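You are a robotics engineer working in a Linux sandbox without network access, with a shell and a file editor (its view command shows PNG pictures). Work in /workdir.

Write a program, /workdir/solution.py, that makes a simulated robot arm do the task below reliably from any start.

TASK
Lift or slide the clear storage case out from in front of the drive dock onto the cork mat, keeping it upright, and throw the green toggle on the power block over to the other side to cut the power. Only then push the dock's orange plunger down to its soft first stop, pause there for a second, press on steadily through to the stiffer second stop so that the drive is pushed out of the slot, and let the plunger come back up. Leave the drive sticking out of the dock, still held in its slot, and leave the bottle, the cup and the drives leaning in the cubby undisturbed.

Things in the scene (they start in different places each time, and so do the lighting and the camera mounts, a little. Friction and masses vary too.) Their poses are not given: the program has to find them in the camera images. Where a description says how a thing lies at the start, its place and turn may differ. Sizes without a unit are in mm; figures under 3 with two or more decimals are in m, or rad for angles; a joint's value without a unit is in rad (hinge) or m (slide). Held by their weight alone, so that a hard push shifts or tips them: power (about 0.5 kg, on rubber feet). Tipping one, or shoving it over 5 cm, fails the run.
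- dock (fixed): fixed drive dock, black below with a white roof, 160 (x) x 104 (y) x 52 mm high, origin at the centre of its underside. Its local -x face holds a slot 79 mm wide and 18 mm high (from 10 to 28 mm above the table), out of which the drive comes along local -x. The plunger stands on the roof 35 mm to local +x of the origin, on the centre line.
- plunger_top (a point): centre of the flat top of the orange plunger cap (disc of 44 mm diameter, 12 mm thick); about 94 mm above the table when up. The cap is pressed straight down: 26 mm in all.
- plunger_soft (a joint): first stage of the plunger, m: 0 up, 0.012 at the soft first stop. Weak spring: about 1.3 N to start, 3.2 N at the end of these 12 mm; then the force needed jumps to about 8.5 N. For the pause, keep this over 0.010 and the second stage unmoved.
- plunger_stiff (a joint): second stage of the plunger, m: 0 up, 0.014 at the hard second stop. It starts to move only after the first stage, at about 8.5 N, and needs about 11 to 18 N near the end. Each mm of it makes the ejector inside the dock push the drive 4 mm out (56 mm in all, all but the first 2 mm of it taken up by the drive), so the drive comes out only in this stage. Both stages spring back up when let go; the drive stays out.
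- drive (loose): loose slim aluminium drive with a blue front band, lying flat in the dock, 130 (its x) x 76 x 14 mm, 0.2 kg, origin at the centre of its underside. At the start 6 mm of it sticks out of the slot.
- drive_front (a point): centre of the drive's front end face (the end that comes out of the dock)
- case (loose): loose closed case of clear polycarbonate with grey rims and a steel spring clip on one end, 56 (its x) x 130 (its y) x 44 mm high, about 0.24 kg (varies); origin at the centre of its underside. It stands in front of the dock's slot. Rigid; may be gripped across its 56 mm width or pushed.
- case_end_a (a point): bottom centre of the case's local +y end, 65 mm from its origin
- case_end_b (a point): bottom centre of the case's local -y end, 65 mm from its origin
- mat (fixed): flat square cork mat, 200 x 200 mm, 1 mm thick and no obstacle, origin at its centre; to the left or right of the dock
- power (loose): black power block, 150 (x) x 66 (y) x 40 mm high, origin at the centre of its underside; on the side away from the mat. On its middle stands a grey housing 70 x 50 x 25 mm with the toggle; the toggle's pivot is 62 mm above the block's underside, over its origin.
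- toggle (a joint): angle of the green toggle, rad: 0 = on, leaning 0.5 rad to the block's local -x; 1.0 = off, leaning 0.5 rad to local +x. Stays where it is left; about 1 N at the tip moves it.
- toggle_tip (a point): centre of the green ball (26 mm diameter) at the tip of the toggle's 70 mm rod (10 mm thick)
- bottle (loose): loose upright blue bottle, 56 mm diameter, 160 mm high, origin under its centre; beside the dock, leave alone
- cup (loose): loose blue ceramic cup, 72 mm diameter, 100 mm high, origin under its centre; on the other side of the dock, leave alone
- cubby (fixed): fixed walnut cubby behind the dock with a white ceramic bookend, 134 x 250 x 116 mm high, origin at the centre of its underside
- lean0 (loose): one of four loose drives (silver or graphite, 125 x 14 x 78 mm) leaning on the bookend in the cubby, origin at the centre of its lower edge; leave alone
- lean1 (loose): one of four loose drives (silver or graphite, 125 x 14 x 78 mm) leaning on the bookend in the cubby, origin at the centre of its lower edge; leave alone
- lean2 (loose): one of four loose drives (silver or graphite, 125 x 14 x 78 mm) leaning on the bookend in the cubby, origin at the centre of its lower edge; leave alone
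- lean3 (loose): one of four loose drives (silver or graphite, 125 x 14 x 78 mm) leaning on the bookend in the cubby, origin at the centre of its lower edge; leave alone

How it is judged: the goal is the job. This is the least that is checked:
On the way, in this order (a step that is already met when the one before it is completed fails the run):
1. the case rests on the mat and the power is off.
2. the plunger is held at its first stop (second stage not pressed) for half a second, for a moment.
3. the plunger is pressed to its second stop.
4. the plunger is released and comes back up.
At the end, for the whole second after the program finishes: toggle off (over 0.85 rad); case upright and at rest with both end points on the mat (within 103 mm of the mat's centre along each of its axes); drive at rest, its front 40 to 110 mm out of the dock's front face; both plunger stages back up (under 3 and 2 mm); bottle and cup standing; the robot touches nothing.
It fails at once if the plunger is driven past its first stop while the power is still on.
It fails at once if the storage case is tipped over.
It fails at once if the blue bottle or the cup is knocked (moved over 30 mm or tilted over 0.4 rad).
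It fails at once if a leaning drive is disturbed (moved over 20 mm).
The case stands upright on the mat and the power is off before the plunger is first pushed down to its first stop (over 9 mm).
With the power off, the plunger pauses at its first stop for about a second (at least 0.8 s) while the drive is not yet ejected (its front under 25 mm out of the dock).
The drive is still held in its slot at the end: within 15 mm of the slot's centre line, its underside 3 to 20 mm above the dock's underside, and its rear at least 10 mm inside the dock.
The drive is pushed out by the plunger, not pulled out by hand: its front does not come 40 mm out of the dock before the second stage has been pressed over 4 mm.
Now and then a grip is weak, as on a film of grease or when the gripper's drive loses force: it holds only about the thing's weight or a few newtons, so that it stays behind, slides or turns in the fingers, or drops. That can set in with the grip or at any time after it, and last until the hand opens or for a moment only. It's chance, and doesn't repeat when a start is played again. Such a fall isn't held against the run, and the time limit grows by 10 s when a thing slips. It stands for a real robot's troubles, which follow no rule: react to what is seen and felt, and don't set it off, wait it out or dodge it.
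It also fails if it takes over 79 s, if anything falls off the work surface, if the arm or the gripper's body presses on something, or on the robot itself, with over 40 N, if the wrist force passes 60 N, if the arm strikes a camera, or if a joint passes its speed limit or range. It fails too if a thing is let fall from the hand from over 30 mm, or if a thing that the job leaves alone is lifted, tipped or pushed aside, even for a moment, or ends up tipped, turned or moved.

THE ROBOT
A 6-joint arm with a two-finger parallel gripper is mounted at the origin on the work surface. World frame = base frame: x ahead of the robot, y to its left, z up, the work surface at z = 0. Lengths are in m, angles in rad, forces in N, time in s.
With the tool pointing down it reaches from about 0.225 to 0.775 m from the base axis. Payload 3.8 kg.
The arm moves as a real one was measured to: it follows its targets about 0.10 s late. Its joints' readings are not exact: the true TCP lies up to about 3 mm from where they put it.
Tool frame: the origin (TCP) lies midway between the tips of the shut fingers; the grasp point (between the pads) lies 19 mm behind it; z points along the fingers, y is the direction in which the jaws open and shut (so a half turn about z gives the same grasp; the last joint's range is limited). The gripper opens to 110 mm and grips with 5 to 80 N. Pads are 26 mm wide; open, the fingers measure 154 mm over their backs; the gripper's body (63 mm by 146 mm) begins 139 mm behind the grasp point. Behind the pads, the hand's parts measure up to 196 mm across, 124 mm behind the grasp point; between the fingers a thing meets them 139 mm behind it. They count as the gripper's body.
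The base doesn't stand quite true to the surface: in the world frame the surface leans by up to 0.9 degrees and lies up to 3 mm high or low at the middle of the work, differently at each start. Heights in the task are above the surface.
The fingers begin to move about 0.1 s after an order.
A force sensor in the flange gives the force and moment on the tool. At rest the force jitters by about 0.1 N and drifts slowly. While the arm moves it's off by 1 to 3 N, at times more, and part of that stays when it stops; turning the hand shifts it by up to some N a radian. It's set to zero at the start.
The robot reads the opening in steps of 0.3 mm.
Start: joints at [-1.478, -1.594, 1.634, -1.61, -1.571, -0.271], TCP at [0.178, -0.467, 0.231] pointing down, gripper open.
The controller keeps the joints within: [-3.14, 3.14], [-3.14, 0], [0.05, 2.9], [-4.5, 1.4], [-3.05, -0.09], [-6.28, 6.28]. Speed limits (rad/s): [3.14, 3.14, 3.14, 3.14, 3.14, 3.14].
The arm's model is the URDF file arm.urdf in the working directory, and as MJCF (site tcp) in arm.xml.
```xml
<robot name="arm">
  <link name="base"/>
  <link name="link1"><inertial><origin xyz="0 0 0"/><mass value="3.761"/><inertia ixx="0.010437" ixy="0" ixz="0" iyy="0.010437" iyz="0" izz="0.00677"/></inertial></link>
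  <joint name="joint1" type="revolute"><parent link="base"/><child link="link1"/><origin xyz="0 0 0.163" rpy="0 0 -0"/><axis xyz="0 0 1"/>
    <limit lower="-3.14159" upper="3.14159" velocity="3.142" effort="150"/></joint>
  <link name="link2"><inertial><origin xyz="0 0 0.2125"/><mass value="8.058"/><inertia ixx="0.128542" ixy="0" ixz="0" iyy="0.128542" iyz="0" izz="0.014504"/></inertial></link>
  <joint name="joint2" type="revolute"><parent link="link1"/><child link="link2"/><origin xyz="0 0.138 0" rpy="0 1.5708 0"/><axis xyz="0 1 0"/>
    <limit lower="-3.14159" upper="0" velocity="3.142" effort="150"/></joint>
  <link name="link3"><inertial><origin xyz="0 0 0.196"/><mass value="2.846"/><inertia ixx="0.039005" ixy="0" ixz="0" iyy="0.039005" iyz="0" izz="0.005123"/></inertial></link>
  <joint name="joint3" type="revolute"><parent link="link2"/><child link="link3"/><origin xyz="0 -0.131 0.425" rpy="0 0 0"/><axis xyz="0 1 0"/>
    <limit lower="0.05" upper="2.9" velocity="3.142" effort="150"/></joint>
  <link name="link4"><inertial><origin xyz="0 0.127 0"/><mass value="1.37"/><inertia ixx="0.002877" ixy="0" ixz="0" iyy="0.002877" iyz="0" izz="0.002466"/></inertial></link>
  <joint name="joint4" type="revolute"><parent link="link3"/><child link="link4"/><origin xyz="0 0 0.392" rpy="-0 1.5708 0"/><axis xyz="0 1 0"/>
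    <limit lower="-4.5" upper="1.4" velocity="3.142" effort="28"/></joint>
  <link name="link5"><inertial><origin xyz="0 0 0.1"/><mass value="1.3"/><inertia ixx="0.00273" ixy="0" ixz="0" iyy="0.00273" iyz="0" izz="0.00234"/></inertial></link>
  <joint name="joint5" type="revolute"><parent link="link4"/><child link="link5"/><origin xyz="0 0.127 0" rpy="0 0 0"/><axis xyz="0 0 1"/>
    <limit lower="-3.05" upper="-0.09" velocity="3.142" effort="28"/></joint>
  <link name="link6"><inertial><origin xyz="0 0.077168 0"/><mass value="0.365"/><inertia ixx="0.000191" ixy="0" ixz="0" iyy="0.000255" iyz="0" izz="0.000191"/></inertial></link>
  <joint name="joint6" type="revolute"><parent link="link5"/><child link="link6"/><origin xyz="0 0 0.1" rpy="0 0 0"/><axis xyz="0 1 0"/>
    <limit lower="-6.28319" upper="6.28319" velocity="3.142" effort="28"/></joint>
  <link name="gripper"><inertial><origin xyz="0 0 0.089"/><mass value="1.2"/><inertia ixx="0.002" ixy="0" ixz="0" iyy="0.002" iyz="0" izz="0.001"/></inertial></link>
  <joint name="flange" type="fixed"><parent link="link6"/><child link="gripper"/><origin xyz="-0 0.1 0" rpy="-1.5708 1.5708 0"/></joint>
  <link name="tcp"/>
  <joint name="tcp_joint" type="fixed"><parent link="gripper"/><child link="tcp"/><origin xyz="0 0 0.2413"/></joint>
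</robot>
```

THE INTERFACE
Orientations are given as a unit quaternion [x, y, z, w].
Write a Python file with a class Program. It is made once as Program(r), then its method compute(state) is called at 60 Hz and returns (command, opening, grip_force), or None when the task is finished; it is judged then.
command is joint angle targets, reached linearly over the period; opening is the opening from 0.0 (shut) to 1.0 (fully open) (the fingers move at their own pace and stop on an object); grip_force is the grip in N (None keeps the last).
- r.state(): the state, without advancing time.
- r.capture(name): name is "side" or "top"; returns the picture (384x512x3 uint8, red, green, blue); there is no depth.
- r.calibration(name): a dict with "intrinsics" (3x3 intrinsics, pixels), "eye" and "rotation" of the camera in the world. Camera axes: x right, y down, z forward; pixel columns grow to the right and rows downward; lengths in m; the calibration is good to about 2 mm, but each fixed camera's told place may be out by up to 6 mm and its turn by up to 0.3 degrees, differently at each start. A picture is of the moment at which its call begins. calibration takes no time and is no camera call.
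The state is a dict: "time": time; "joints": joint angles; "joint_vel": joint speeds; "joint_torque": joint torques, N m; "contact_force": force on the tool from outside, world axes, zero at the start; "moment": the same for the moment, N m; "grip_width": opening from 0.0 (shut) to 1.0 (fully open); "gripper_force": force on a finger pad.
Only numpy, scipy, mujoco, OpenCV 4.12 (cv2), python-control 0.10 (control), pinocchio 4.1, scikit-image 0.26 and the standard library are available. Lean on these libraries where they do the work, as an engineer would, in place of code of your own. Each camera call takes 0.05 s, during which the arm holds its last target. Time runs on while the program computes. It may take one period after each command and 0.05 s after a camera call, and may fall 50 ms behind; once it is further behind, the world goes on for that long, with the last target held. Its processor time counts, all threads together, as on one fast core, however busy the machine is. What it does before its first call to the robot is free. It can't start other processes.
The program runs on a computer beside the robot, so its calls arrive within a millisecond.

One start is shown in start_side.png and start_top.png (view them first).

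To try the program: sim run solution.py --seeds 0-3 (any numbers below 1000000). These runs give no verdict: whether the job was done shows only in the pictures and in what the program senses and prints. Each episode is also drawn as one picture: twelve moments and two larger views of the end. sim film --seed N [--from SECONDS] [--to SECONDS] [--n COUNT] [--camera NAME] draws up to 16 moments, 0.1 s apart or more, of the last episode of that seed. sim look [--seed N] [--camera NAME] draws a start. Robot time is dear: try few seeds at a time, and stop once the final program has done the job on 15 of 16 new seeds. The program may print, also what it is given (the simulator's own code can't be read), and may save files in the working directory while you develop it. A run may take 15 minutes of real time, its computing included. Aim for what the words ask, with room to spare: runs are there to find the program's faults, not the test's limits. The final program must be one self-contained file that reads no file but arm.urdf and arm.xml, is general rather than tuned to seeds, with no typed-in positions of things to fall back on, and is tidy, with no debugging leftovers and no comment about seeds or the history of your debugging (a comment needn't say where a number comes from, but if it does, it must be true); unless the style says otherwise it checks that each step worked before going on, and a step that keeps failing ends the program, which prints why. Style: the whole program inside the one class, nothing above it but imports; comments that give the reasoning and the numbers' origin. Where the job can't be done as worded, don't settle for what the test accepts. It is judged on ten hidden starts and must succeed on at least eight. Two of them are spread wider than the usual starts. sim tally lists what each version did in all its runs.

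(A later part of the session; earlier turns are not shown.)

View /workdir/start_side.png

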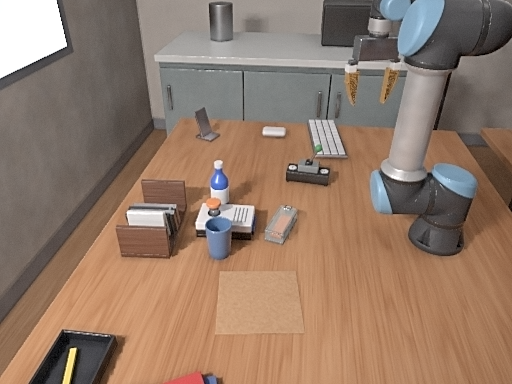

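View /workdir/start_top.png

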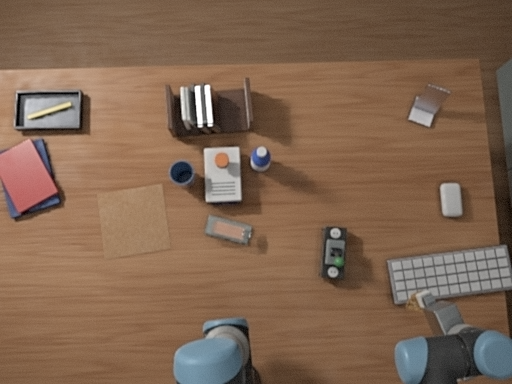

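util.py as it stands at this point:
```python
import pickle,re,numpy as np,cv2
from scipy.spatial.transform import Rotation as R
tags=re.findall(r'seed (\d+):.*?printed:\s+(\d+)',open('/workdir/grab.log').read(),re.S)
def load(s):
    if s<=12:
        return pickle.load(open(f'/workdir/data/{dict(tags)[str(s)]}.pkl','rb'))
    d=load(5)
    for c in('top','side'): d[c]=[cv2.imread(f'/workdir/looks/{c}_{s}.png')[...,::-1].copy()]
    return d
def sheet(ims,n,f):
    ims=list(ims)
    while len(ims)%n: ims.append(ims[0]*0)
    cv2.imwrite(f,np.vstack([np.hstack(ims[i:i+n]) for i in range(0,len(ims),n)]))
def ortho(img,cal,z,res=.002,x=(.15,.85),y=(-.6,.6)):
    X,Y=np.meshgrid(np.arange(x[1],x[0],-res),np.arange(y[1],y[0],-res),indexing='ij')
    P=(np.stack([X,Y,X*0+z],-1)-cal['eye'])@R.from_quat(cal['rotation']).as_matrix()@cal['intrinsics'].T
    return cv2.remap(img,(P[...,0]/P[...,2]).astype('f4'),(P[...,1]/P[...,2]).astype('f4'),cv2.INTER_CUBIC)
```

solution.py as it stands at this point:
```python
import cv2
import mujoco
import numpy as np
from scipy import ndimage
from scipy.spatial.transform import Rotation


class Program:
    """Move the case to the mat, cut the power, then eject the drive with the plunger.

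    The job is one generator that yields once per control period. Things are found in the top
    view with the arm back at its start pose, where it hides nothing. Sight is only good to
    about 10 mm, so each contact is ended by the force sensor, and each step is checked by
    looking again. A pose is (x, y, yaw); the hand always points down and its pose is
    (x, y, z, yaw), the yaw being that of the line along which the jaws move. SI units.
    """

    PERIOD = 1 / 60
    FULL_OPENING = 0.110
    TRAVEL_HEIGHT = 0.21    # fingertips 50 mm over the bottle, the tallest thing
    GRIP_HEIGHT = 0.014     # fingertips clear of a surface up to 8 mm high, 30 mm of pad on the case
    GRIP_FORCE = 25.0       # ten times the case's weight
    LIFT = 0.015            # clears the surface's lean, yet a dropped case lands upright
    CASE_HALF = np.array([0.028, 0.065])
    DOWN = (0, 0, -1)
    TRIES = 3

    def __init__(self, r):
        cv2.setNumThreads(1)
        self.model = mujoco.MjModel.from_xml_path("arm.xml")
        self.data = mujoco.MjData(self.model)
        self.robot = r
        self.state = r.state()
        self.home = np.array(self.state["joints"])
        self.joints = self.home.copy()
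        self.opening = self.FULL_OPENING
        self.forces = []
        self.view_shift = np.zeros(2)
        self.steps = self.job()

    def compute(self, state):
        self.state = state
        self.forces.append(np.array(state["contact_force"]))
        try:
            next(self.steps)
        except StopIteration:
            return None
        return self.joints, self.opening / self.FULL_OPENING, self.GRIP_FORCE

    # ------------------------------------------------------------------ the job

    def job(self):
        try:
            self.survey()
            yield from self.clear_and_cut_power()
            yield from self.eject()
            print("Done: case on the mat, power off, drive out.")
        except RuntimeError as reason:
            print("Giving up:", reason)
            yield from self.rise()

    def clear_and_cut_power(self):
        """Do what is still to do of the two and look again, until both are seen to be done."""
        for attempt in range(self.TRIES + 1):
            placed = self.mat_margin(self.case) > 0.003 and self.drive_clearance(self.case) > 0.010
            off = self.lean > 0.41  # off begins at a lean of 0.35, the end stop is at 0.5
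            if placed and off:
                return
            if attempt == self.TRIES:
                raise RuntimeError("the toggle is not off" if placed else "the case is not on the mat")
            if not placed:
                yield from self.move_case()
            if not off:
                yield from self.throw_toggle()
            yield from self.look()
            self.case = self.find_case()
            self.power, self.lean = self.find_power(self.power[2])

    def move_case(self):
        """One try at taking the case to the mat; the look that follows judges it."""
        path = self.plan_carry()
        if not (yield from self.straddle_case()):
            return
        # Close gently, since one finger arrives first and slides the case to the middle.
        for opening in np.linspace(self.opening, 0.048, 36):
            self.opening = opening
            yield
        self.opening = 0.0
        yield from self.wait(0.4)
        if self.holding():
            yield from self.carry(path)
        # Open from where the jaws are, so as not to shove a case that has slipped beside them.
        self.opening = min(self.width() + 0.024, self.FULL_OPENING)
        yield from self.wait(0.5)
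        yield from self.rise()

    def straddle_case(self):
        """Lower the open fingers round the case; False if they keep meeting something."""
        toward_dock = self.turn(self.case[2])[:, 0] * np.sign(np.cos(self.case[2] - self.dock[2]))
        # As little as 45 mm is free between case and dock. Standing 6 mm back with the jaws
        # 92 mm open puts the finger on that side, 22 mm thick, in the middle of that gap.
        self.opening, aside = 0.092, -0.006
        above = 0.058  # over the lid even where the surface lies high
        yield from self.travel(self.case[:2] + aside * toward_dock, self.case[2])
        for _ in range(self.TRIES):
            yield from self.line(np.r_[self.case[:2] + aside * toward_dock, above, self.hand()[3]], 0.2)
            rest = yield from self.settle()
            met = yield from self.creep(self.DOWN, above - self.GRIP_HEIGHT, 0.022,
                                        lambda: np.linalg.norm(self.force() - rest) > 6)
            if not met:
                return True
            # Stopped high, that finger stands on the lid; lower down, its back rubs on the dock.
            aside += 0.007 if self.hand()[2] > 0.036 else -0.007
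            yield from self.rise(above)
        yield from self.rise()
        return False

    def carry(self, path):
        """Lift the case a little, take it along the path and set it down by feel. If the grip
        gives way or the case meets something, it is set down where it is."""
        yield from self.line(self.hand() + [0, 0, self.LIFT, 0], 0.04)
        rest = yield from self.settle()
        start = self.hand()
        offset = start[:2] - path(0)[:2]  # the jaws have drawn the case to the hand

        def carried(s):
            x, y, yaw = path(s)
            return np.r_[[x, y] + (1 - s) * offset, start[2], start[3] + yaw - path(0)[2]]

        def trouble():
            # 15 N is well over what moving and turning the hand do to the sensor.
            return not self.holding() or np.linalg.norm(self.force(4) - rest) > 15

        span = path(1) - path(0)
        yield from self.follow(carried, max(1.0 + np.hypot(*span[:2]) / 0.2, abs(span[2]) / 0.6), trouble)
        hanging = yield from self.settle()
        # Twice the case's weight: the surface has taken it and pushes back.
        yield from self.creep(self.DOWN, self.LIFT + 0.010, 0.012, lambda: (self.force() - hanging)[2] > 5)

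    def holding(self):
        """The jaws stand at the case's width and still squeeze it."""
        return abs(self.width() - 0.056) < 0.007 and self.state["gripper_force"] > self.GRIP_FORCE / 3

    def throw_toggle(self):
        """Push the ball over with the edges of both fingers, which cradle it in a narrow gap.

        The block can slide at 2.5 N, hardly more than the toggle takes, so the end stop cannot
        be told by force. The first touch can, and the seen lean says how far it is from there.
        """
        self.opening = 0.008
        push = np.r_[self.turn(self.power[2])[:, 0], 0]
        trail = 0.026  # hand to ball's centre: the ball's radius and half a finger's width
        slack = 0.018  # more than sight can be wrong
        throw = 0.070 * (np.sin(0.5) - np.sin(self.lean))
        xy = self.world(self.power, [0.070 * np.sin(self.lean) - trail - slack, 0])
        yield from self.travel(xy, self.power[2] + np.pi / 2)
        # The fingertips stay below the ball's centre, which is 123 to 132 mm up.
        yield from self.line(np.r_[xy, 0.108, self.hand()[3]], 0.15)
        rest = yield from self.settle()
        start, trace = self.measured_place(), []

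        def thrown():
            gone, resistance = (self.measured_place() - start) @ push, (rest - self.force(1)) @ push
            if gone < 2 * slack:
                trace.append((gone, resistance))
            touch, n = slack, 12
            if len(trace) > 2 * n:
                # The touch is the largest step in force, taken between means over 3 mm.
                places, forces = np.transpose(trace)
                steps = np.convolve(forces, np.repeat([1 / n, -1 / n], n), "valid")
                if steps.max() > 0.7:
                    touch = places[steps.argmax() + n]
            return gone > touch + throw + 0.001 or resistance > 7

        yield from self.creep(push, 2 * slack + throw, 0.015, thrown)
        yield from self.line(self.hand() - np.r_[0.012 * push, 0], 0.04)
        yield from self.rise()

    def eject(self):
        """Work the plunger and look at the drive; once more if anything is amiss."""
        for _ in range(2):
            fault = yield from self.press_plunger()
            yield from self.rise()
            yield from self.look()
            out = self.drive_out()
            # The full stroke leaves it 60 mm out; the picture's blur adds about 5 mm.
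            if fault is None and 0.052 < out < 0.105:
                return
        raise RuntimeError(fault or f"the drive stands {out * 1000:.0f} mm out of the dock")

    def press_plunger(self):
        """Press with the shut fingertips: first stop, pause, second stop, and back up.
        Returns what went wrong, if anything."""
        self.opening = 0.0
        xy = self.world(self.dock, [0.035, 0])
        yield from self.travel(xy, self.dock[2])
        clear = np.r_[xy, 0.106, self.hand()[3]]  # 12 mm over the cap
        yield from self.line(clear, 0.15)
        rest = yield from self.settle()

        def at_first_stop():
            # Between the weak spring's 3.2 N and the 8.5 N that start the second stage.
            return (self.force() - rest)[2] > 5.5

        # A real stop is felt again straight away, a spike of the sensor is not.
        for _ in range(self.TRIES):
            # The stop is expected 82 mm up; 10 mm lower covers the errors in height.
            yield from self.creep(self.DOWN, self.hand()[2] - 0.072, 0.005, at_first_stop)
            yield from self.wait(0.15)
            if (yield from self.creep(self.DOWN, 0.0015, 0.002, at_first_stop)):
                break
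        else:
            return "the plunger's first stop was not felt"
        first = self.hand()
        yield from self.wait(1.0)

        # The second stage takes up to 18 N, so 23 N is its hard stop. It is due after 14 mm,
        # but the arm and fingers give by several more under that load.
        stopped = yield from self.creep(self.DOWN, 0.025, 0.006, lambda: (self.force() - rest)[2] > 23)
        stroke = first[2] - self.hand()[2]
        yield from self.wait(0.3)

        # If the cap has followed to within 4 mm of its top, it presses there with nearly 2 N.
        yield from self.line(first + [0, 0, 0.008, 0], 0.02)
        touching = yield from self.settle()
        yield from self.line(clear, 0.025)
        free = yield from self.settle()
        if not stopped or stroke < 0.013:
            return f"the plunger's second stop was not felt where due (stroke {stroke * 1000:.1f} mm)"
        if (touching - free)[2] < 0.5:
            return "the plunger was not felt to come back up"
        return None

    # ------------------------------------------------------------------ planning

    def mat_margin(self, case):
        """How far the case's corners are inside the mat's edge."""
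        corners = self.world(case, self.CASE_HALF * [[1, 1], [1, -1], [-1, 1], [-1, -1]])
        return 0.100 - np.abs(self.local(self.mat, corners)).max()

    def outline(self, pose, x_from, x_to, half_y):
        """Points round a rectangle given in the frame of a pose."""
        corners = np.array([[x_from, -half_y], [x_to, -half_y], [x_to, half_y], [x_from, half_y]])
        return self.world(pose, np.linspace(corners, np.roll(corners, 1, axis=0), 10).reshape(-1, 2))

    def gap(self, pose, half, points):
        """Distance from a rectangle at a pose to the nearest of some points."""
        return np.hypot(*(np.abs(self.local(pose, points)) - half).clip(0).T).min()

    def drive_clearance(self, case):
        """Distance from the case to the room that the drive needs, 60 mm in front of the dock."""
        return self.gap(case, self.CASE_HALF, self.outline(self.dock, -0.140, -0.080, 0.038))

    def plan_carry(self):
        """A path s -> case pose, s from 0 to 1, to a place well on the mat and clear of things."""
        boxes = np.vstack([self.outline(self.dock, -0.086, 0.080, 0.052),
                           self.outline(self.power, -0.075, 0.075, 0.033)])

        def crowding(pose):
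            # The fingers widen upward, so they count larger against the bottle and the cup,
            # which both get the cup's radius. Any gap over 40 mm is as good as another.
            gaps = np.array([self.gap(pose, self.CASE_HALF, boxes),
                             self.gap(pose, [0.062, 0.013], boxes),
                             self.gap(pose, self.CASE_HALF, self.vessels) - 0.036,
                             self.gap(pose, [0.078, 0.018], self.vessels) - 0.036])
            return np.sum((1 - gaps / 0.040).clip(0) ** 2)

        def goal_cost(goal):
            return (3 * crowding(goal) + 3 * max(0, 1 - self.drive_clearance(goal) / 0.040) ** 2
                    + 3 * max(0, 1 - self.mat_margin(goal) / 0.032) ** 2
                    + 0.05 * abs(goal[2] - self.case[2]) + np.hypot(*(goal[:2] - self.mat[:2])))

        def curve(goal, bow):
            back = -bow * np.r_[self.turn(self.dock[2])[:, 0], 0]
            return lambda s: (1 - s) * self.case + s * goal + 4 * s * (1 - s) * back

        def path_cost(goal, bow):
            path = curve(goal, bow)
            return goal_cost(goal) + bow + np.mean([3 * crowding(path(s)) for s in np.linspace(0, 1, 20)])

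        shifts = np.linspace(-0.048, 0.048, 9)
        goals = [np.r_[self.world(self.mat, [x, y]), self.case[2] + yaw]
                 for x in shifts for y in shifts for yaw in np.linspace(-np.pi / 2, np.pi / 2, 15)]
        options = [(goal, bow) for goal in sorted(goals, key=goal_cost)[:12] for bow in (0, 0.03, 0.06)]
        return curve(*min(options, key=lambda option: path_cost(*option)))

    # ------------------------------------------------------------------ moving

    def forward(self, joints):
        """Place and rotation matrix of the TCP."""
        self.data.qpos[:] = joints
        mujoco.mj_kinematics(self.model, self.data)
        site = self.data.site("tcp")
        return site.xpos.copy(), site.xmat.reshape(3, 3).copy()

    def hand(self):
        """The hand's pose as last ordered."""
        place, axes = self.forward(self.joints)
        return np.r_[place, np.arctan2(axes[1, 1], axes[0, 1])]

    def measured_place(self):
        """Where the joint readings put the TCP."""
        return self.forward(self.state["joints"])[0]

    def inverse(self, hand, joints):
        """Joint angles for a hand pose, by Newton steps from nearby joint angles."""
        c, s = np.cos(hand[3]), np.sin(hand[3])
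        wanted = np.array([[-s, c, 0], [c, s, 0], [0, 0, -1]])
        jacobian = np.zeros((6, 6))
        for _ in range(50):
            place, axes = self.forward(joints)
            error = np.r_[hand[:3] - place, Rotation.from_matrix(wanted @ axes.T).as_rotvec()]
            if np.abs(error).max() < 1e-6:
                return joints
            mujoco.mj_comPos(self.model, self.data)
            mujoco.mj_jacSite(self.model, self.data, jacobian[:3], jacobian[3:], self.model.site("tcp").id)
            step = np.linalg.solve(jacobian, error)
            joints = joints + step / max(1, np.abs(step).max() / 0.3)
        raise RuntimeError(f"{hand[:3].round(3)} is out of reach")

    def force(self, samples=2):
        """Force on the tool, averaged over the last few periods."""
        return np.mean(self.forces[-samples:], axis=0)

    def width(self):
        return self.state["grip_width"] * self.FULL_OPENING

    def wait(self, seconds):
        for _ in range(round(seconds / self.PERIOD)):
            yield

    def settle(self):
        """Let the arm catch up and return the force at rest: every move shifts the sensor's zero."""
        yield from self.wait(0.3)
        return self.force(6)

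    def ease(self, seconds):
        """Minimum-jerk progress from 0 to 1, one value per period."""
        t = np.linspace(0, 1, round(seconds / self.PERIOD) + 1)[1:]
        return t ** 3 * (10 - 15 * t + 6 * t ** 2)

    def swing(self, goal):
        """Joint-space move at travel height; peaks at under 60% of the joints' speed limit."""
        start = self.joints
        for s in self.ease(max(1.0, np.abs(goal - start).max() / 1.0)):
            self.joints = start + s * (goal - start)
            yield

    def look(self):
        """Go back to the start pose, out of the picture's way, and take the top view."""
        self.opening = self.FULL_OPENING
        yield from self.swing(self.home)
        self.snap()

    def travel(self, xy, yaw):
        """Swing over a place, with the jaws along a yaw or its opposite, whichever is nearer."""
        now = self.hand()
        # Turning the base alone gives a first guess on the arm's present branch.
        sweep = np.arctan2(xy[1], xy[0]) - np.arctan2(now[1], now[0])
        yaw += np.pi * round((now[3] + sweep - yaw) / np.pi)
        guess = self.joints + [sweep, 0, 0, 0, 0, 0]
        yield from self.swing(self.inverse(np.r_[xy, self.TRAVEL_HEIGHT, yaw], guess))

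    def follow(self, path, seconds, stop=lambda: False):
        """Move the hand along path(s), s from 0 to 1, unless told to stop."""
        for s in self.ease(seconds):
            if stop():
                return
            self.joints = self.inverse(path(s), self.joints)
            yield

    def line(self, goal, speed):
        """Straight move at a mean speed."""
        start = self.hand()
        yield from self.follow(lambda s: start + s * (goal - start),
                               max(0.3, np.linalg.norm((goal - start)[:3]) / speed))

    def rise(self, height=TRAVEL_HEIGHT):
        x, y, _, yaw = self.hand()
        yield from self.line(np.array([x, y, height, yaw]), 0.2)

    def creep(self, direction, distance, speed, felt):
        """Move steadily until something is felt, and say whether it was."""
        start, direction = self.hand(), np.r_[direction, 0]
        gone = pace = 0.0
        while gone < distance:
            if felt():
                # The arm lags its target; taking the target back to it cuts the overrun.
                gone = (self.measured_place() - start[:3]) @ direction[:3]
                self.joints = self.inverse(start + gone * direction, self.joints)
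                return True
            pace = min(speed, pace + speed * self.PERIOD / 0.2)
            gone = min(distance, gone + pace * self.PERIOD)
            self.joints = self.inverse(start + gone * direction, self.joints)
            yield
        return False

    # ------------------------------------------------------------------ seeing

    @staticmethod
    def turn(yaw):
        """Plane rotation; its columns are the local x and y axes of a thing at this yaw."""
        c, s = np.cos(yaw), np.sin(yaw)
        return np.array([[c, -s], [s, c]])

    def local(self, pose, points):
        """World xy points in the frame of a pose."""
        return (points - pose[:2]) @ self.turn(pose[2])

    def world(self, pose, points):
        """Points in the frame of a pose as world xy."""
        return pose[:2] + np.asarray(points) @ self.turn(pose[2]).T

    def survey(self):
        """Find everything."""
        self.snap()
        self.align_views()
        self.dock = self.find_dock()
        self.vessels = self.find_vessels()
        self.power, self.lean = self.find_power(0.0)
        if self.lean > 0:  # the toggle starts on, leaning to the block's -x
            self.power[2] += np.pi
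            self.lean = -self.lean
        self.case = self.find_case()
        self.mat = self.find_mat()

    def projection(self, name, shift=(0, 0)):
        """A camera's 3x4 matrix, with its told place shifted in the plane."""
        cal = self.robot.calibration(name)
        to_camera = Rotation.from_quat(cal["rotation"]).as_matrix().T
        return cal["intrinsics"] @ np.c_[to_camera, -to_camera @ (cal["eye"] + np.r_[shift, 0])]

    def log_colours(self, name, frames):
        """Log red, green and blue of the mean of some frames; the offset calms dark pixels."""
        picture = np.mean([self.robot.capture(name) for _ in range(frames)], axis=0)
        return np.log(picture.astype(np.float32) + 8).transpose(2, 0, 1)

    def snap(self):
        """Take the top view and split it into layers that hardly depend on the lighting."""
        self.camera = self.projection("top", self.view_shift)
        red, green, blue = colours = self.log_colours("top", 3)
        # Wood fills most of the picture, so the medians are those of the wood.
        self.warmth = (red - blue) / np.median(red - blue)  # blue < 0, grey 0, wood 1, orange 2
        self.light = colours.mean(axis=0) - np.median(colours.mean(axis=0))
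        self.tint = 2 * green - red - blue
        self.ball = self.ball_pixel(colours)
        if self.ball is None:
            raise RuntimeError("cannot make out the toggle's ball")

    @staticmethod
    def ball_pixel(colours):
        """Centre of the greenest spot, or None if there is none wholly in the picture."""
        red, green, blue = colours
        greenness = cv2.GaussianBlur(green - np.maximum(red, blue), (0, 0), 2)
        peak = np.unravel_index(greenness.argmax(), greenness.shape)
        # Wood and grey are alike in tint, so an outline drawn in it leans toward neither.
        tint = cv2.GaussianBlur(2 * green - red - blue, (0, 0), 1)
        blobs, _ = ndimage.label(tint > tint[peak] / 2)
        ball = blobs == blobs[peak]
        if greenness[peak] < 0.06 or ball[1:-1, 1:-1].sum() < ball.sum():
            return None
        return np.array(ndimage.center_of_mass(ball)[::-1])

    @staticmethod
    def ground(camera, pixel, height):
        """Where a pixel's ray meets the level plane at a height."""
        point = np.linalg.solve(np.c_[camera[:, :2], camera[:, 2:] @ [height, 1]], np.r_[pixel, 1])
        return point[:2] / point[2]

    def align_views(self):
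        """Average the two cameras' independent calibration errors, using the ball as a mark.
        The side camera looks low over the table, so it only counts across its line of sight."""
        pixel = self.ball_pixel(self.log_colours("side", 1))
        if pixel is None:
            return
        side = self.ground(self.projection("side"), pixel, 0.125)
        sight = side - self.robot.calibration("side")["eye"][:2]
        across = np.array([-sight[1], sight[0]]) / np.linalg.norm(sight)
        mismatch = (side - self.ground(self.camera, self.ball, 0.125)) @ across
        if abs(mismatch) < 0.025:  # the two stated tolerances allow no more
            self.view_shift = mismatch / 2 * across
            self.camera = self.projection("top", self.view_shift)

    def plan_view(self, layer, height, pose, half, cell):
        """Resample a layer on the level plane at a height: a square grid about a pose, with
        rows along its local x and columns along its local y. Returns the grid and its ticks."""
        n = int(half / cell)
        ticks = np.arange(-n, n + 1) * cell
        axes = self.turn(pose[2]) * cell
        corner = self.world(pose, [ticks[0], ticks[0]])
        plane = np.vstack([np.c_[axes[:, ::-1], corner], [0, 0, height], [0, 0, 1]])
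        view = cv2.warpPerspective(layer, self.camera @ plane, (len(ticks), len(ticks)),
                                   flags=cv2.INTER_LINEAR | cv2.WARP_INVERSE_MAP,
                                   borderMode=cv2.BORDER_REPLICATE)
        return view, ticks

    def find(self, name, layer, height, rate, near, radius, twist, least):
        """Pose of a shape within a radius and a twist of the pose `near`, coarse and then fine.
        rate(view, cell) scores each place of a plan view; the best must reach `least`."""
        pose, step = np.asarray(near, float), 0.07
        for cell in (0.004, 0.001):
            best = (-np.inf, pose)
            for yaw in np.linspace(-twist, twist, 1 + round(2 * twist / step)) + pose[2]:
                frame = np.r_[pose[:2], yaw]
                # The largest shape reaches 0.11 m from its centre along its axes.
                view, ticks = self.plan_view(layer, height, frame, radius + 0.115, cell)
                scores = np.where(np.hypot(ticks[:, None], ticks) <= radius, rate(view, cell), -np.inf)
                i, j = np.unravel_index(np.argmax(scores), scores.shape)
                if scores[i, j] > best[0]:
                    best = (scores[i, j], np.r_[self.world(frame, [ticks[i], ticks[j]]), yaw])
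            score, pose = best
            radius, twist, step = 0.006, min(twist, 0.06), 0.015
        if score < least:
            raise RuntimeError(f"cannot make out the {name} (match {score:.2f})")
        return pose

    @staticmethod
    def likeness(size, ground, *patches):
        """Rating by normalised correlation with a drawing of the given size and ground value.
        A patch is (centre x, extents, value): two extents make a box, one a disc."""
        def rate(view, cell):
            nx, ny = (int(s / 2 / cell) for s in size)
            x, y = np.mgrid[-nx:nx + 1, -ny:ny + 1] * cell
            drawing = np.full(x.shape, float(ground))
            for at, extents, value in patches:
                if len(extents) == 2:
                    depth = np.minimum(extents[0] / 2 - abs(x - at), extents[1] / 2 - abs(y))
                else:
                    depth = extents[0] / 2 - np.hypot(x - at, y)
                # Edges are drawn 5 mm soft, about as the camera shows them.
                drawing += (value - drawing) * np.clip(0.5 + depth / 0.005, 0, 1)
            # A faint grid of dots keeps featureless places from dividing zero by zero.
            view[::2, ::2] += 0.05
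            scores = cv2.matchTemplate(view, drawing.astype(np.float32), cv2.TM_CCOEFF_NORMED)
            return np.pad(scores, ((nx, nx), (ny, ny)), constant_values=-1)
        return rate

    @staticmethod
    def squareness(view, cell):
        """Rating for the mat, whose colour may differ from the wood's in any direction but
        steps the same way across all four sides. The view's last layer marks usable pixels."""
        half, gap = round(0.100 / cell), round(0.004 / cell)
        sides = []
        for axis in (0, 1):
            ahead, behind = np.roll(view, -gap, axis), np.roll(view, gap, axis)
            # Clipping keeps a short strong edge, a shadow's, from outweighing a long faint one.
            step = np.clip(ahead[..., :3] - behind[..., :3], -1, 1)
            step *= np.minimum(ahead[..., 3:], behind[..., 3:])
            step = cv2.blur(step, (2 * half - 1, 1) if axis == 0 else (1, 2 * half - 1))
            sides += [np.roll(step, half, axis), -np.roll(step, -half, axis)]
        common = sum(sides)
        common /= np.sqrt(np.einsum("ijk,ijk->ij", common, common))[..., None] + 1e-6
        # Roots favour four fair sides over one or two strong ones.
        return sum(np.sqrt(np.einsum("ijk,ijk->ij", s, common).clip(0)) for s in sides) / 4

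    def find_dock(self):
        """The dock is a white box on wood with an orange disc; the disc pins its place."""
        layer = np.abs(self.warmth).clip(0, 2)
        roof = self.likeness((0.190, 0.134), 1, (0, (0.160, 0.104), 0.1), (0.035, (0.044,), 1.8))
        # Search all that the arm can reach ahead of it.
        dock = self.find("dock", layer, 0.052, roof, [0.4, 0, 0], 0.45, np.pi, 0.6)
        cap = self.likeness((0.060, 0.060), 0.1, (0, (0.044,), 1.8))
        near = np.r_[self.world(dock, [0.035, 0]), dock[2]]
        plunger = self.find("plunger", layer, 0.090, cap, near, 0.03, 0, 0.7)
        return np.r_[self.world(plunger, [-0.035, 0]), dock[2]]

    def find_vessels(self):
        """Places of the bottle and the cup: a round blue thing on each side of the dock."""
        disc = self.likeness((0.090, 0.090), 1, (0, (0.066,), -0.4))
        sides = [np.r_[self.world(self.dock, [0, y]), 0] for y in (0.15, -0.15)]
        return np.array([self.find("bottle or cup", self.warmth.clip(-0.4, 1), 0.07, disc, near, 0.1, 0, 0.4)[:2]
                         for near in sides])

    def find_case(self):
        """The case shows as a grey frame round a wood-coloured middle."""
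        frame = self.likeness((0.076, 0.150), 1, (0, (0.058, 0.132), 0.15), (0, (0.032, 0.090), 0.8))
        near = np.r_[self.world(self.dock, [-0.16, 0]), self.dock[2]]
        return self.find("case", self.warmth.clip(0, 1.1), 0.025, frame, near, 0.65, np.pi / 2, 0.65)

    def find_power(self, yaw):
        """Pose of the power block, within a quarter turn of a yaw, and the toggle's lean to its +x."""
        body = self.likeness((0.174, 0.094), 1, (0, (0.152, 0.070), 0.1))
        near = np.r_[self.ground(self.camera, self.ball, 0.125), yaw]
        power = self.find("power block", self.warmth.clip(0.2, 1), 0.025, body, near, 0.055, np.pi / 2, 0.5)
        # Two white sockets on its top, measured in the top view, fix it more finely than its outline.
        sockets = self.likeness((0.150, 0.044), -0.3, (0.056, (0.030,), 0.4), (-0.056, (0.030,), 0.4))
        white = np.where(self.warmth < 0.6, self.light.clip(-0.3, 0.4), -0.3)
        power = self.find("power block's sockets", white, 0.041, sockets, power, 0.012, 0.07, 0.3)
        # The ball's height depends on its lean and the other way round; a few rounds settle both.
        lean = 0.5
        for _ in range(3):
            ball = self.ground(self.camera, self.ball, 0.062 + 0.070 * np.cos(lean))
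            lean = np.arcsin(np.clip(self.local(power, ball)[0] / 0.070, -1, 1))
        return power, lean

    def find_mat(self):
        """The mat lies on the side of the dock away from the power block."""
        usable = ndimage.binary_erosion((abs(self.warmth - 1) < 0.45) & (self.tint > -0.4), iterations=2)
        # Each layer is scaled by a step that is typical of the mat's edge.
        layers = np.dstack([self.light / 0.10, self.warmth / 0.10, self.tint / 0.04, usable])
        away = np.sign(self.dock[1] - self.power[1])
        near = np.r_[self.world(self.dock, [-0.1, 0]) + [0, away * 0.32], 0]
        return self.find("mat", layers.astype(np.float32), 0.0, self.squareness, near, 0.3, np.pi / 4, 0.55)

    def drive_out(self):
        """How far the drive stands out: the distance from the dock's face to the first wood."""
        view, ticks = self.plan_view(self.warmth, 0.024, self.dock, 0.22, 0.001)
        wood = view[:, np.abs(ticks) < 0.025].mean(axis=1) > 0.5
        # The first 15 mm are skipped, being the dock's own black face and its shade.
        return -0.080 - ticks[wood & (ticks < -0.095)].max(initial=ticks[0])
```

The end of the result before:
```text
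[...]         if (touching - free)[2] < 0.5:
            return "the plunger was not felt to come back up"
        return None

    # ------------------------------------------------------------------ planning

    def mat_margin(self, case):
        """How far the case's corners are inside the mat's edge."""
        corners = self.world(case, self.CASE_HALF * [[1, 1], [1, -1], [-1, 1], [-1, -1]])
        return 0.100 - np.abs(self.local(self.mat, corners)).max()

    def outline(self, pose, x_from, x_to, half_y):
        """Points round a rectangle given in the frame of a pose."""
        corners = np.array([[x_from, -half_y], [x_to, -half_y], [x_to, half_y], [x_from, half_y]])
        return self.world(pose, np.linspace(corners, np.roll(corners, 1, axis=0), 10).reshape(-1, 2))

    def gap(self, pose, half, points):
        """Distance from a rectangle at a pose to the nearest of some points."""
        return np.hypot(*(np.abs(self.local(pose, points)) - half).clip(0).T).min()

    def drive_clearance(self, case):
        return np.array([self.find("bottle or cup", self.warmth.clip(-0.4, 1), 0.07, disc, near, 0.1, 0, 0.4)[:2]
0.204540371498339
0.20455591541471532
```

```bash
cd /workdir; python3 - <<'E'
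s=open('solution.py').read()
def rep(a,b):
    global s
    assert a in s,a
    s=s.replace(a,b)
rep("so each contact is ended by the force sensor","so each contact is guided by the force sensor")
rep("""            print("Done: case on the mat, power off, drive out.")\n""","")
rep("""            if placed and off:
                return""","""            if placed and off:
                print(f"Case {self.mat_margin(self.case) * 1000:.0f} mm inside the mat's edge,",
                      f"toggle at {self.lean + 0.5:.2f} rad.")
                return""")
rep("""            # The full stroke leaves it 60 mm out; the picture's blur adds about 5 mm.
            if fault is None and 0.052 < out < 0.105:
                return""","""            # The full stroke leaves it 60 mm out, which reads as about 65 mm in the picture.
            if fault is None and 0.052 < out < 0.105:
                print(f"Both stops felt, plunger back up, drive {out * 1000:.0f} mm out. Done.")
                return""")
rep("""        if self.holding():
            yield from self.carry(path)
""","""        if self.holding():
            yield from self.carry(path)
        if not self.holding():
            print("The grip on the case did not hold.")
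""")
rep("""        yield from self.follow(carried, max(1.0 + np.hypot(*span[:2]) / 0.2, abs(span[2]) / 0.6), trouble)
""","""        seconds = max(1.0 + np.hypot(*span[:2]) / 0.2, abs(span[2]) / 0.6)
        yield from self.follow(carried, seconds, trouble)
""")
rep("# the two stated tolerances allow no more","# about the sum of the two cameras' tolerances")
rep("""        sides = [np.r_[self.world(self.dock, [0, y]), 0] for y in (0.15, -0.15)]
        return np.array([self.find("bottle or cup", self.warmth.clip(-0.4, 1), 0.07, disc, near, 0.1, 0, 0.4)[:2]
                         for near in sides])""","""        layer = self.warmth.clip(-0.4, 1)
        sides = [np.r_[self.world(self.dock, [0, y]), 0] for y in (0.15, -0.15)]
        return np.array([self.find("bottle or cup", layer, 0.07, disc, near, 0.1, 0, 0.4)[:2]
                         for near in sides])""")
rep("    TRIES = 3\n","    TRIES = 4               # a further try at the case takes about 12 s of the 79\n")
open('solution.py','w').write(s)
E
sim run solution.py --seeds 1000-1007
```

```text
seed 1000: ran (43.72 s, 1.03 s of it while the program computed)
  peaks (forces smoothed over 0.04 s; joint_speed as a share of its limit): {'wrist_N': 23.68, 'joint_speed': 0.59}
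  printed:
    Case 27 mm inside the mat's edge, toggle at 0.99 rad.
    Both stops felt, plunger back up, drive 64 mm out. Done.
seed 1001: ran (41.96 s, 1.09 s of it while the program computed)
  peaks (forces smoothed over 0.04 s; joint_speed as a share of its limit): {'wrist_N': 25.35, 'joint_speed': 0.59}
  printed:
    Case 30 mm inside the mat's edge, toggle at 1.01 rad.
    Both stops felt, plunger back up, drive 64 mm out. Done.
seed 1002: ran (43.42 s, 1.03 s of it while the program computed)
  peaks (forces smoothed over 0.04 s; joint_speed as a share of its limit): {'wrist_N': 24.41, 'joint_speed': 0.59}
  printed:
    Case 34 mm inside the mat's edge, toggle at 1.00 rad.
    Both stops felt, plunger back up, drive 65 mm out. Done.
seed 1003: ran (43.03 s, 1.04 s of it while the program computed)
  peaks (forces smoothed over 0.04 s; joint_speed as a share of its limit): {'wrist_N': 25.23, 'joint_speed': 0.59}
  printed:
    Case 31 mm inside the mat's edge, toggle at 0.99 rad.
    Both stops felt, plunger back up, drive 63 mm out. Done.
seed 1004: ran (42.88 s, 1.03 s of it while the program computed)
  peaks (forces smoothed over 0.04 s; joint_speed as a share of its limit): {'wrist_N': 24.45, 'joint_speed': 0.59}
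  printed:
    Case 31 mm inside the mat's edge, toggle at 0.99 rad.
    Both stops felt, plunger back up, drive 64 mm out. Done.
seed 1005: ran (44.1 s, 1.05 s of it while the program computed)
  peaks (forces smoothed over 0.04 s; joint_speed as a share of its limit): {'wrist_N': 24.44, 'joint_speed': 0.59}
  printed:
    Case 32 mm inside the mat's edge, toggle at 1.01 rad.
    Both stops felt, plunger back up, drive 64 mm out. Done.
seed 1006: ran (43.31 s, 0.97 s of it while the program computed)
  peaks (forces smoothed over 0.04 s; joint_speed as a share of its limit): {'wrist_N': 23.5, 'joint_speed': 0.59}
  printed:
    Case 33 mm inside the mat's edge, toggle at 1.00 rad.
    Both stops felt, plunger back up, drive 66 mm out. Done.
seed 1007: ran (41.43 s, 1.09 s of it while the program computed)
  peaks (forces smoothed over 0.04 s; joint_speed as a share of its limit): {'wrist_N': 24.95, 'joint_speed': 0.59}
  printed:
    Case 31 mm inside the mat's edge, toggle at 0.98 rad.
    Both stops felt, plunger back up, drive 65 mm out. Done.
seed 1000 drawn, picture: /workdir/pics/film_32_1000.png
seed 1001 drawn, picture: /workdir/pics/film_32_1001.png
seed 1002 drawn, picture: /workdir/pics/film_32_1002.png
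seed 1003 drawn, picture: /workdir/pics/film_32_1003.png
seed 1004 drawn, picture: /workdir/pics/film_32_1004.png
seed 1005 drawn, picture: /workdir/pics/film_32_1005.png
seed 1006 drawn, picture: /workdir/pics/film_32_1006.png
seed 1007 drawn, picture: /workdir/pics/film_32_1007.png
8 run
```

```bash
cd /workdir; sim run solution.py --seeds 1008-1015 | grep -v drawn; cat > ends.py <<'E'
from util import *
import glob
for k in range(2):
    ims=[]
    for s in range(1000+8*k,1008+8*k):
        f=cv2.imread(glob.glob(f'pics/film_*_{s}.png')[-1]); 
        st=cv2.resize(f[0:225,0:300],(600,450))[130:430,100:480]
        im=np.hstack([f[675+60:675+360,70:480],st,f[675+130:675+430,700:1080]]); cv2.putText(im,str(s),(5,20),0,.7,(255,255,255),2); ims.append(im)
    sheet(ims,2,f'/tmp/e{k}.png')
E
python3 ends.py; sim tally
```

View /tmp/e0.png

View /tmp/e1.png

```text
seed 1008: ran (41.9 s, 1.07 s of it while the program computed)
  peaks (forces smoothed over 0.04 s; joint_speed as a share of its limit): {'wrist_N': 24.55, 'joint_speed': 0.59}
  printed:
    Case 30 mm inside the mat's edge, toggle at 1.00 rad.
    Both stops felt, plunger back up, drive 65 mm out. Done.
seed 1009: ran (43.46 s, 1.09 s of it while the program computed)
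  peaks (forces smoothed over 0.04 s; joint_speed as a share of its limit): {'wrist_N': 23.86, 'joint_speed': 0.59}
  printed:
    Case 30 mm inside the mat's edge, toggle at 1.01 rad.
    Both stops felt, plunger back up, drive 65 mm out. Done.
seed 1010: ran (42.99 s, 1.11 s of it while the program computed)
  peaks (forces smoothed over 0.04 s; joint_speed as a share of its limit): {'wrist_N': 24.73, 'joint_speed': 0.59}
  printed:
    Case 29 mm inside the mat's edge, toggle at 1.01 rad.
    Both stops felt, plunger back up, drive 65 mm out. Done.
seed 1011: ran (43.07 s, 1.12 s of it while the program computed)
  peaks (forces smoothed over 0.04 s; joint_speed as a share of its limit): {'wrist_N': 25.2, 'joint_speed': 0.59}
  printed:
    Case 33 mm inside the mat's edge, toggle at 0.98 rad.
    Both stops felt, plunger back up, drive 65 mm out. Done.
seed 1012: ran (42.07 s, 1.13 s of it while the program computed)
  peaks (forces smoothed over 0.04 s; joint_speed as a share of its limit): {'wrist_N': 24.78, 'joint_speed': 0.59}
  printed:
    Case 31 mm inside the mat's edge, toggle at 0.99 rad.
    Both stops felt, plunger back up, drive 65 mm out. Done.
seed 1013: ran (42.14 s, 1.02 s of it while the program computed)
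  peaks (forces smoothed over 0.04 s; joint_speed as a share of its limit): {'wrist_N': 24.72, 'joint_speed': 0.59}
  printed:
    Case 30 mm inside the mat's edge, toggle at 1.01 rad.
    Both stops felt, plunger back up, drive 67 mm out. Done.
seed 1014: ran (44.3 s, 1.05 s of it while the program computed)
  peaks (forces smoothed over 0.04 s; joint_speed as a share of its limit): {'wrist_N': 24.98, 'joint_speed': 0.59}
  printed:
    Case 34 mm inside the mat's edge, toggle at 0.98 rad.
    Both stops felt, plunger back up, drive 66 mm out. Done.
seed 1015: ran (42.83 s, 1.05 s of it while the program computed)
  peaks (forces smoothed over 0.04 s; joint_speed as a share of its limit): {'wrist_N': 24.32, 'joint_speed': 0.59}
  printed:
    Case 28 mm inside the mat's edge, toggle at 0.99 rad.
    Both stops felt, plunger back up, drive 65 mm out. Done.
8 run
version 1, grab.py: 12 runs, on seeds 1-12; peak wrist force 0 N, highest fall 0 mm, largest shift of a thing to be left alone 0 mm
version 2, dev.py: 2 runs, on seeds 1-2; peak wrist force 27 N, highest fall 0 mm, largest shift of a thing to be left alone 0 mm
version 3, dev.py: 4 runs, on seeds 13,15-16,72; peak wrist force 27 N, highest fall 0 mm, largest shift of a thing to be left alone 0 mm
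version 4, dev.py: 4 runs, on seeds 16,58,64,67; peak wrist force 27 N, highest fall 0 mm, largest shift of a thing to be left alone 0 mm
version 5, drop.py: 2 runs, on seeds 116,205; peak wrist force 25 N, highest fall 7 mm, largest shift of a thing to be left alone 0 mm
version 6, solution.py as it stands: 16 runs, on seeds 1000-1015; peak wrist force 25 N, highest fall 0 mm, largest shift of a thing to be left alone 0 mm
```

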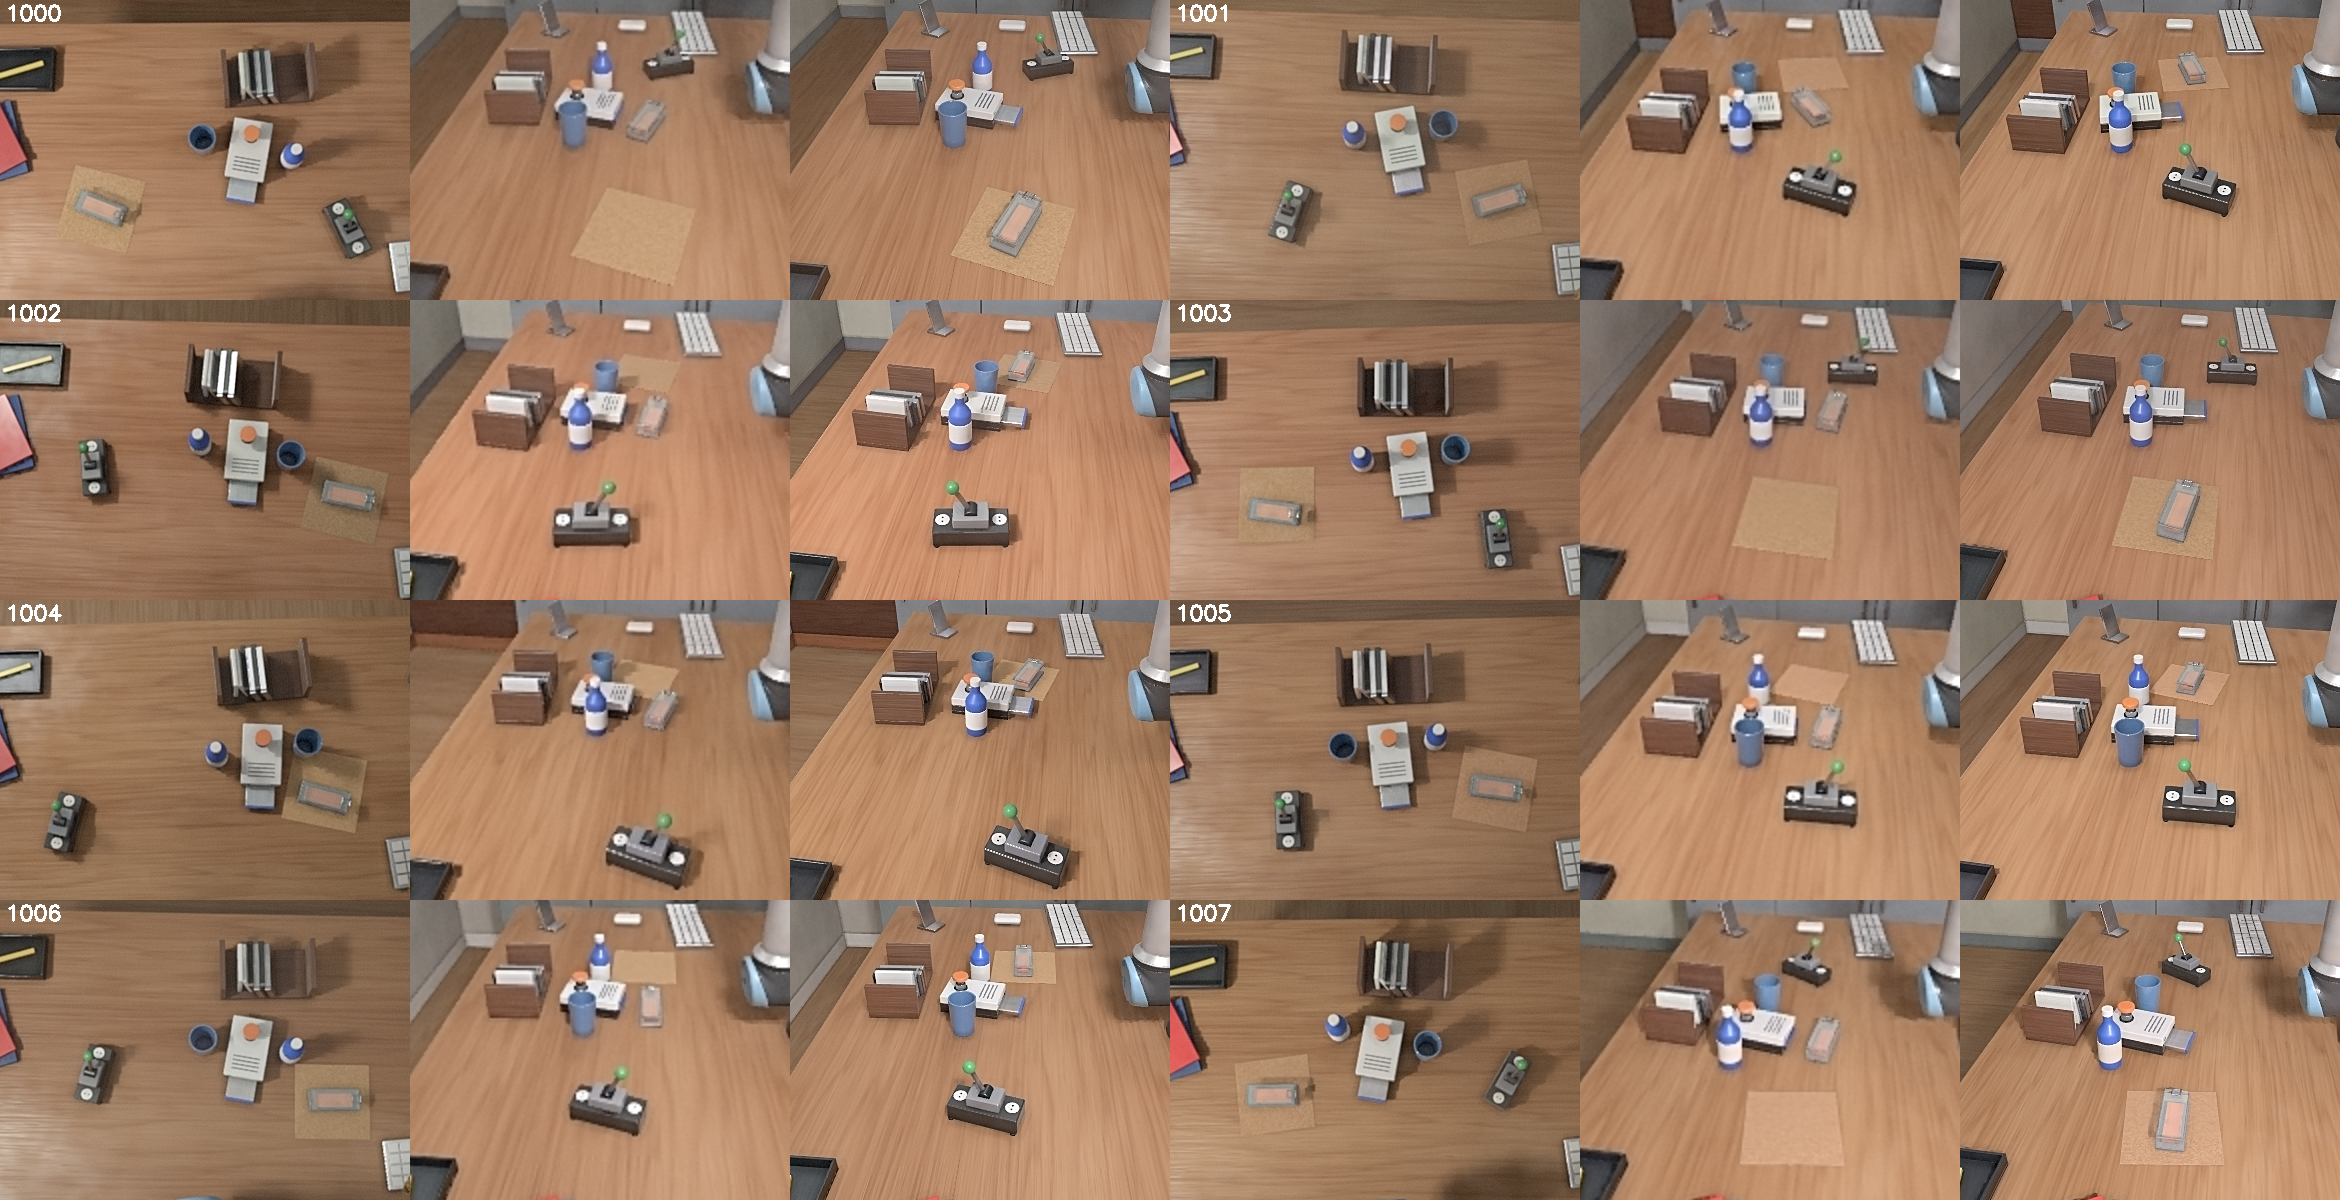

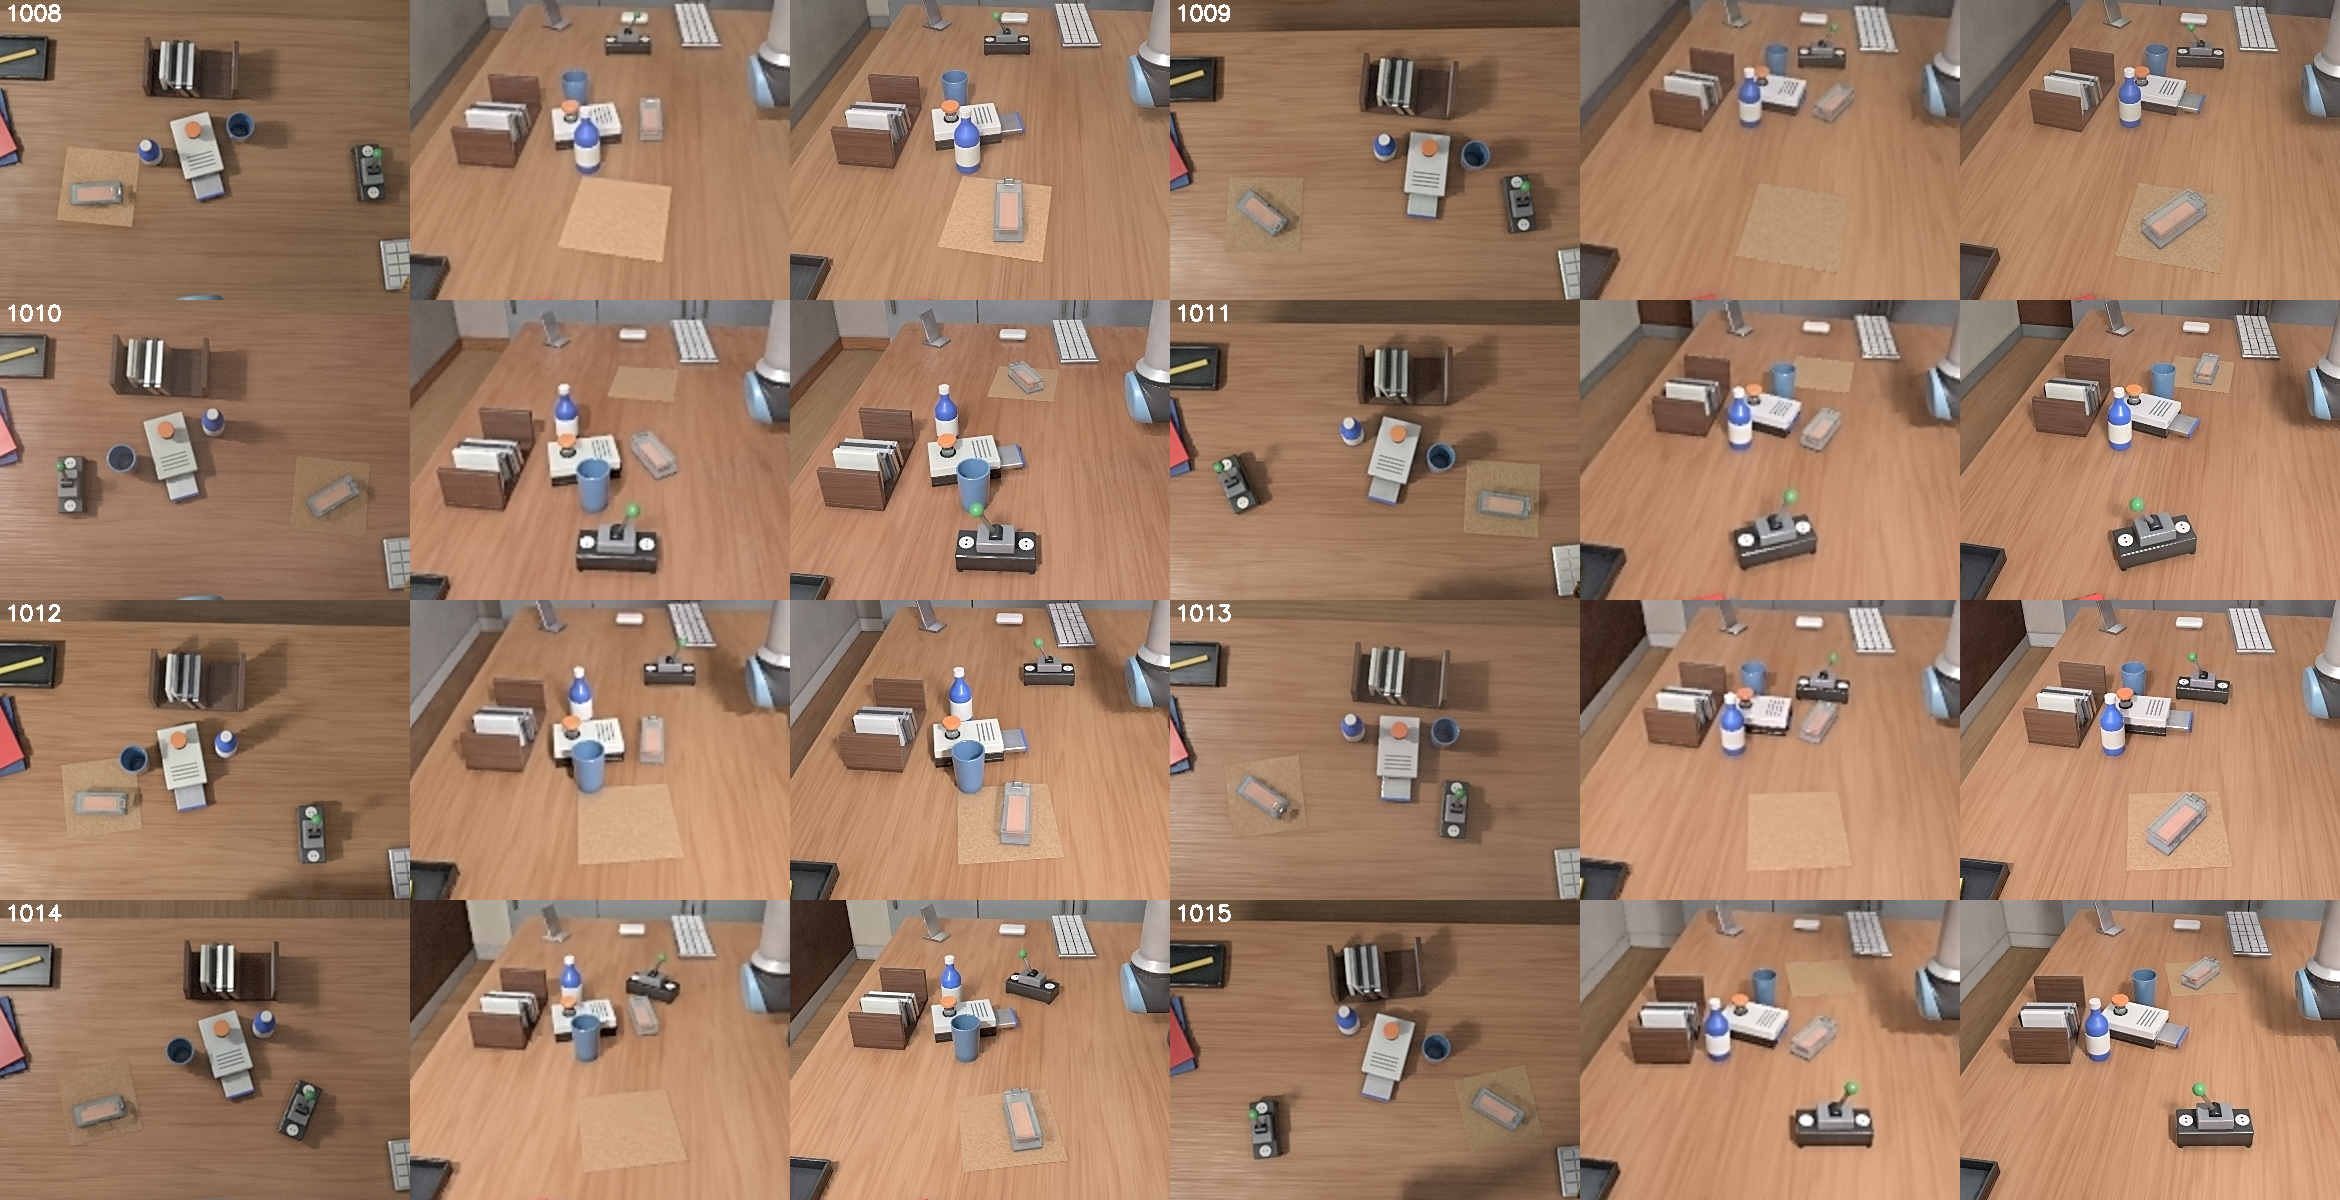

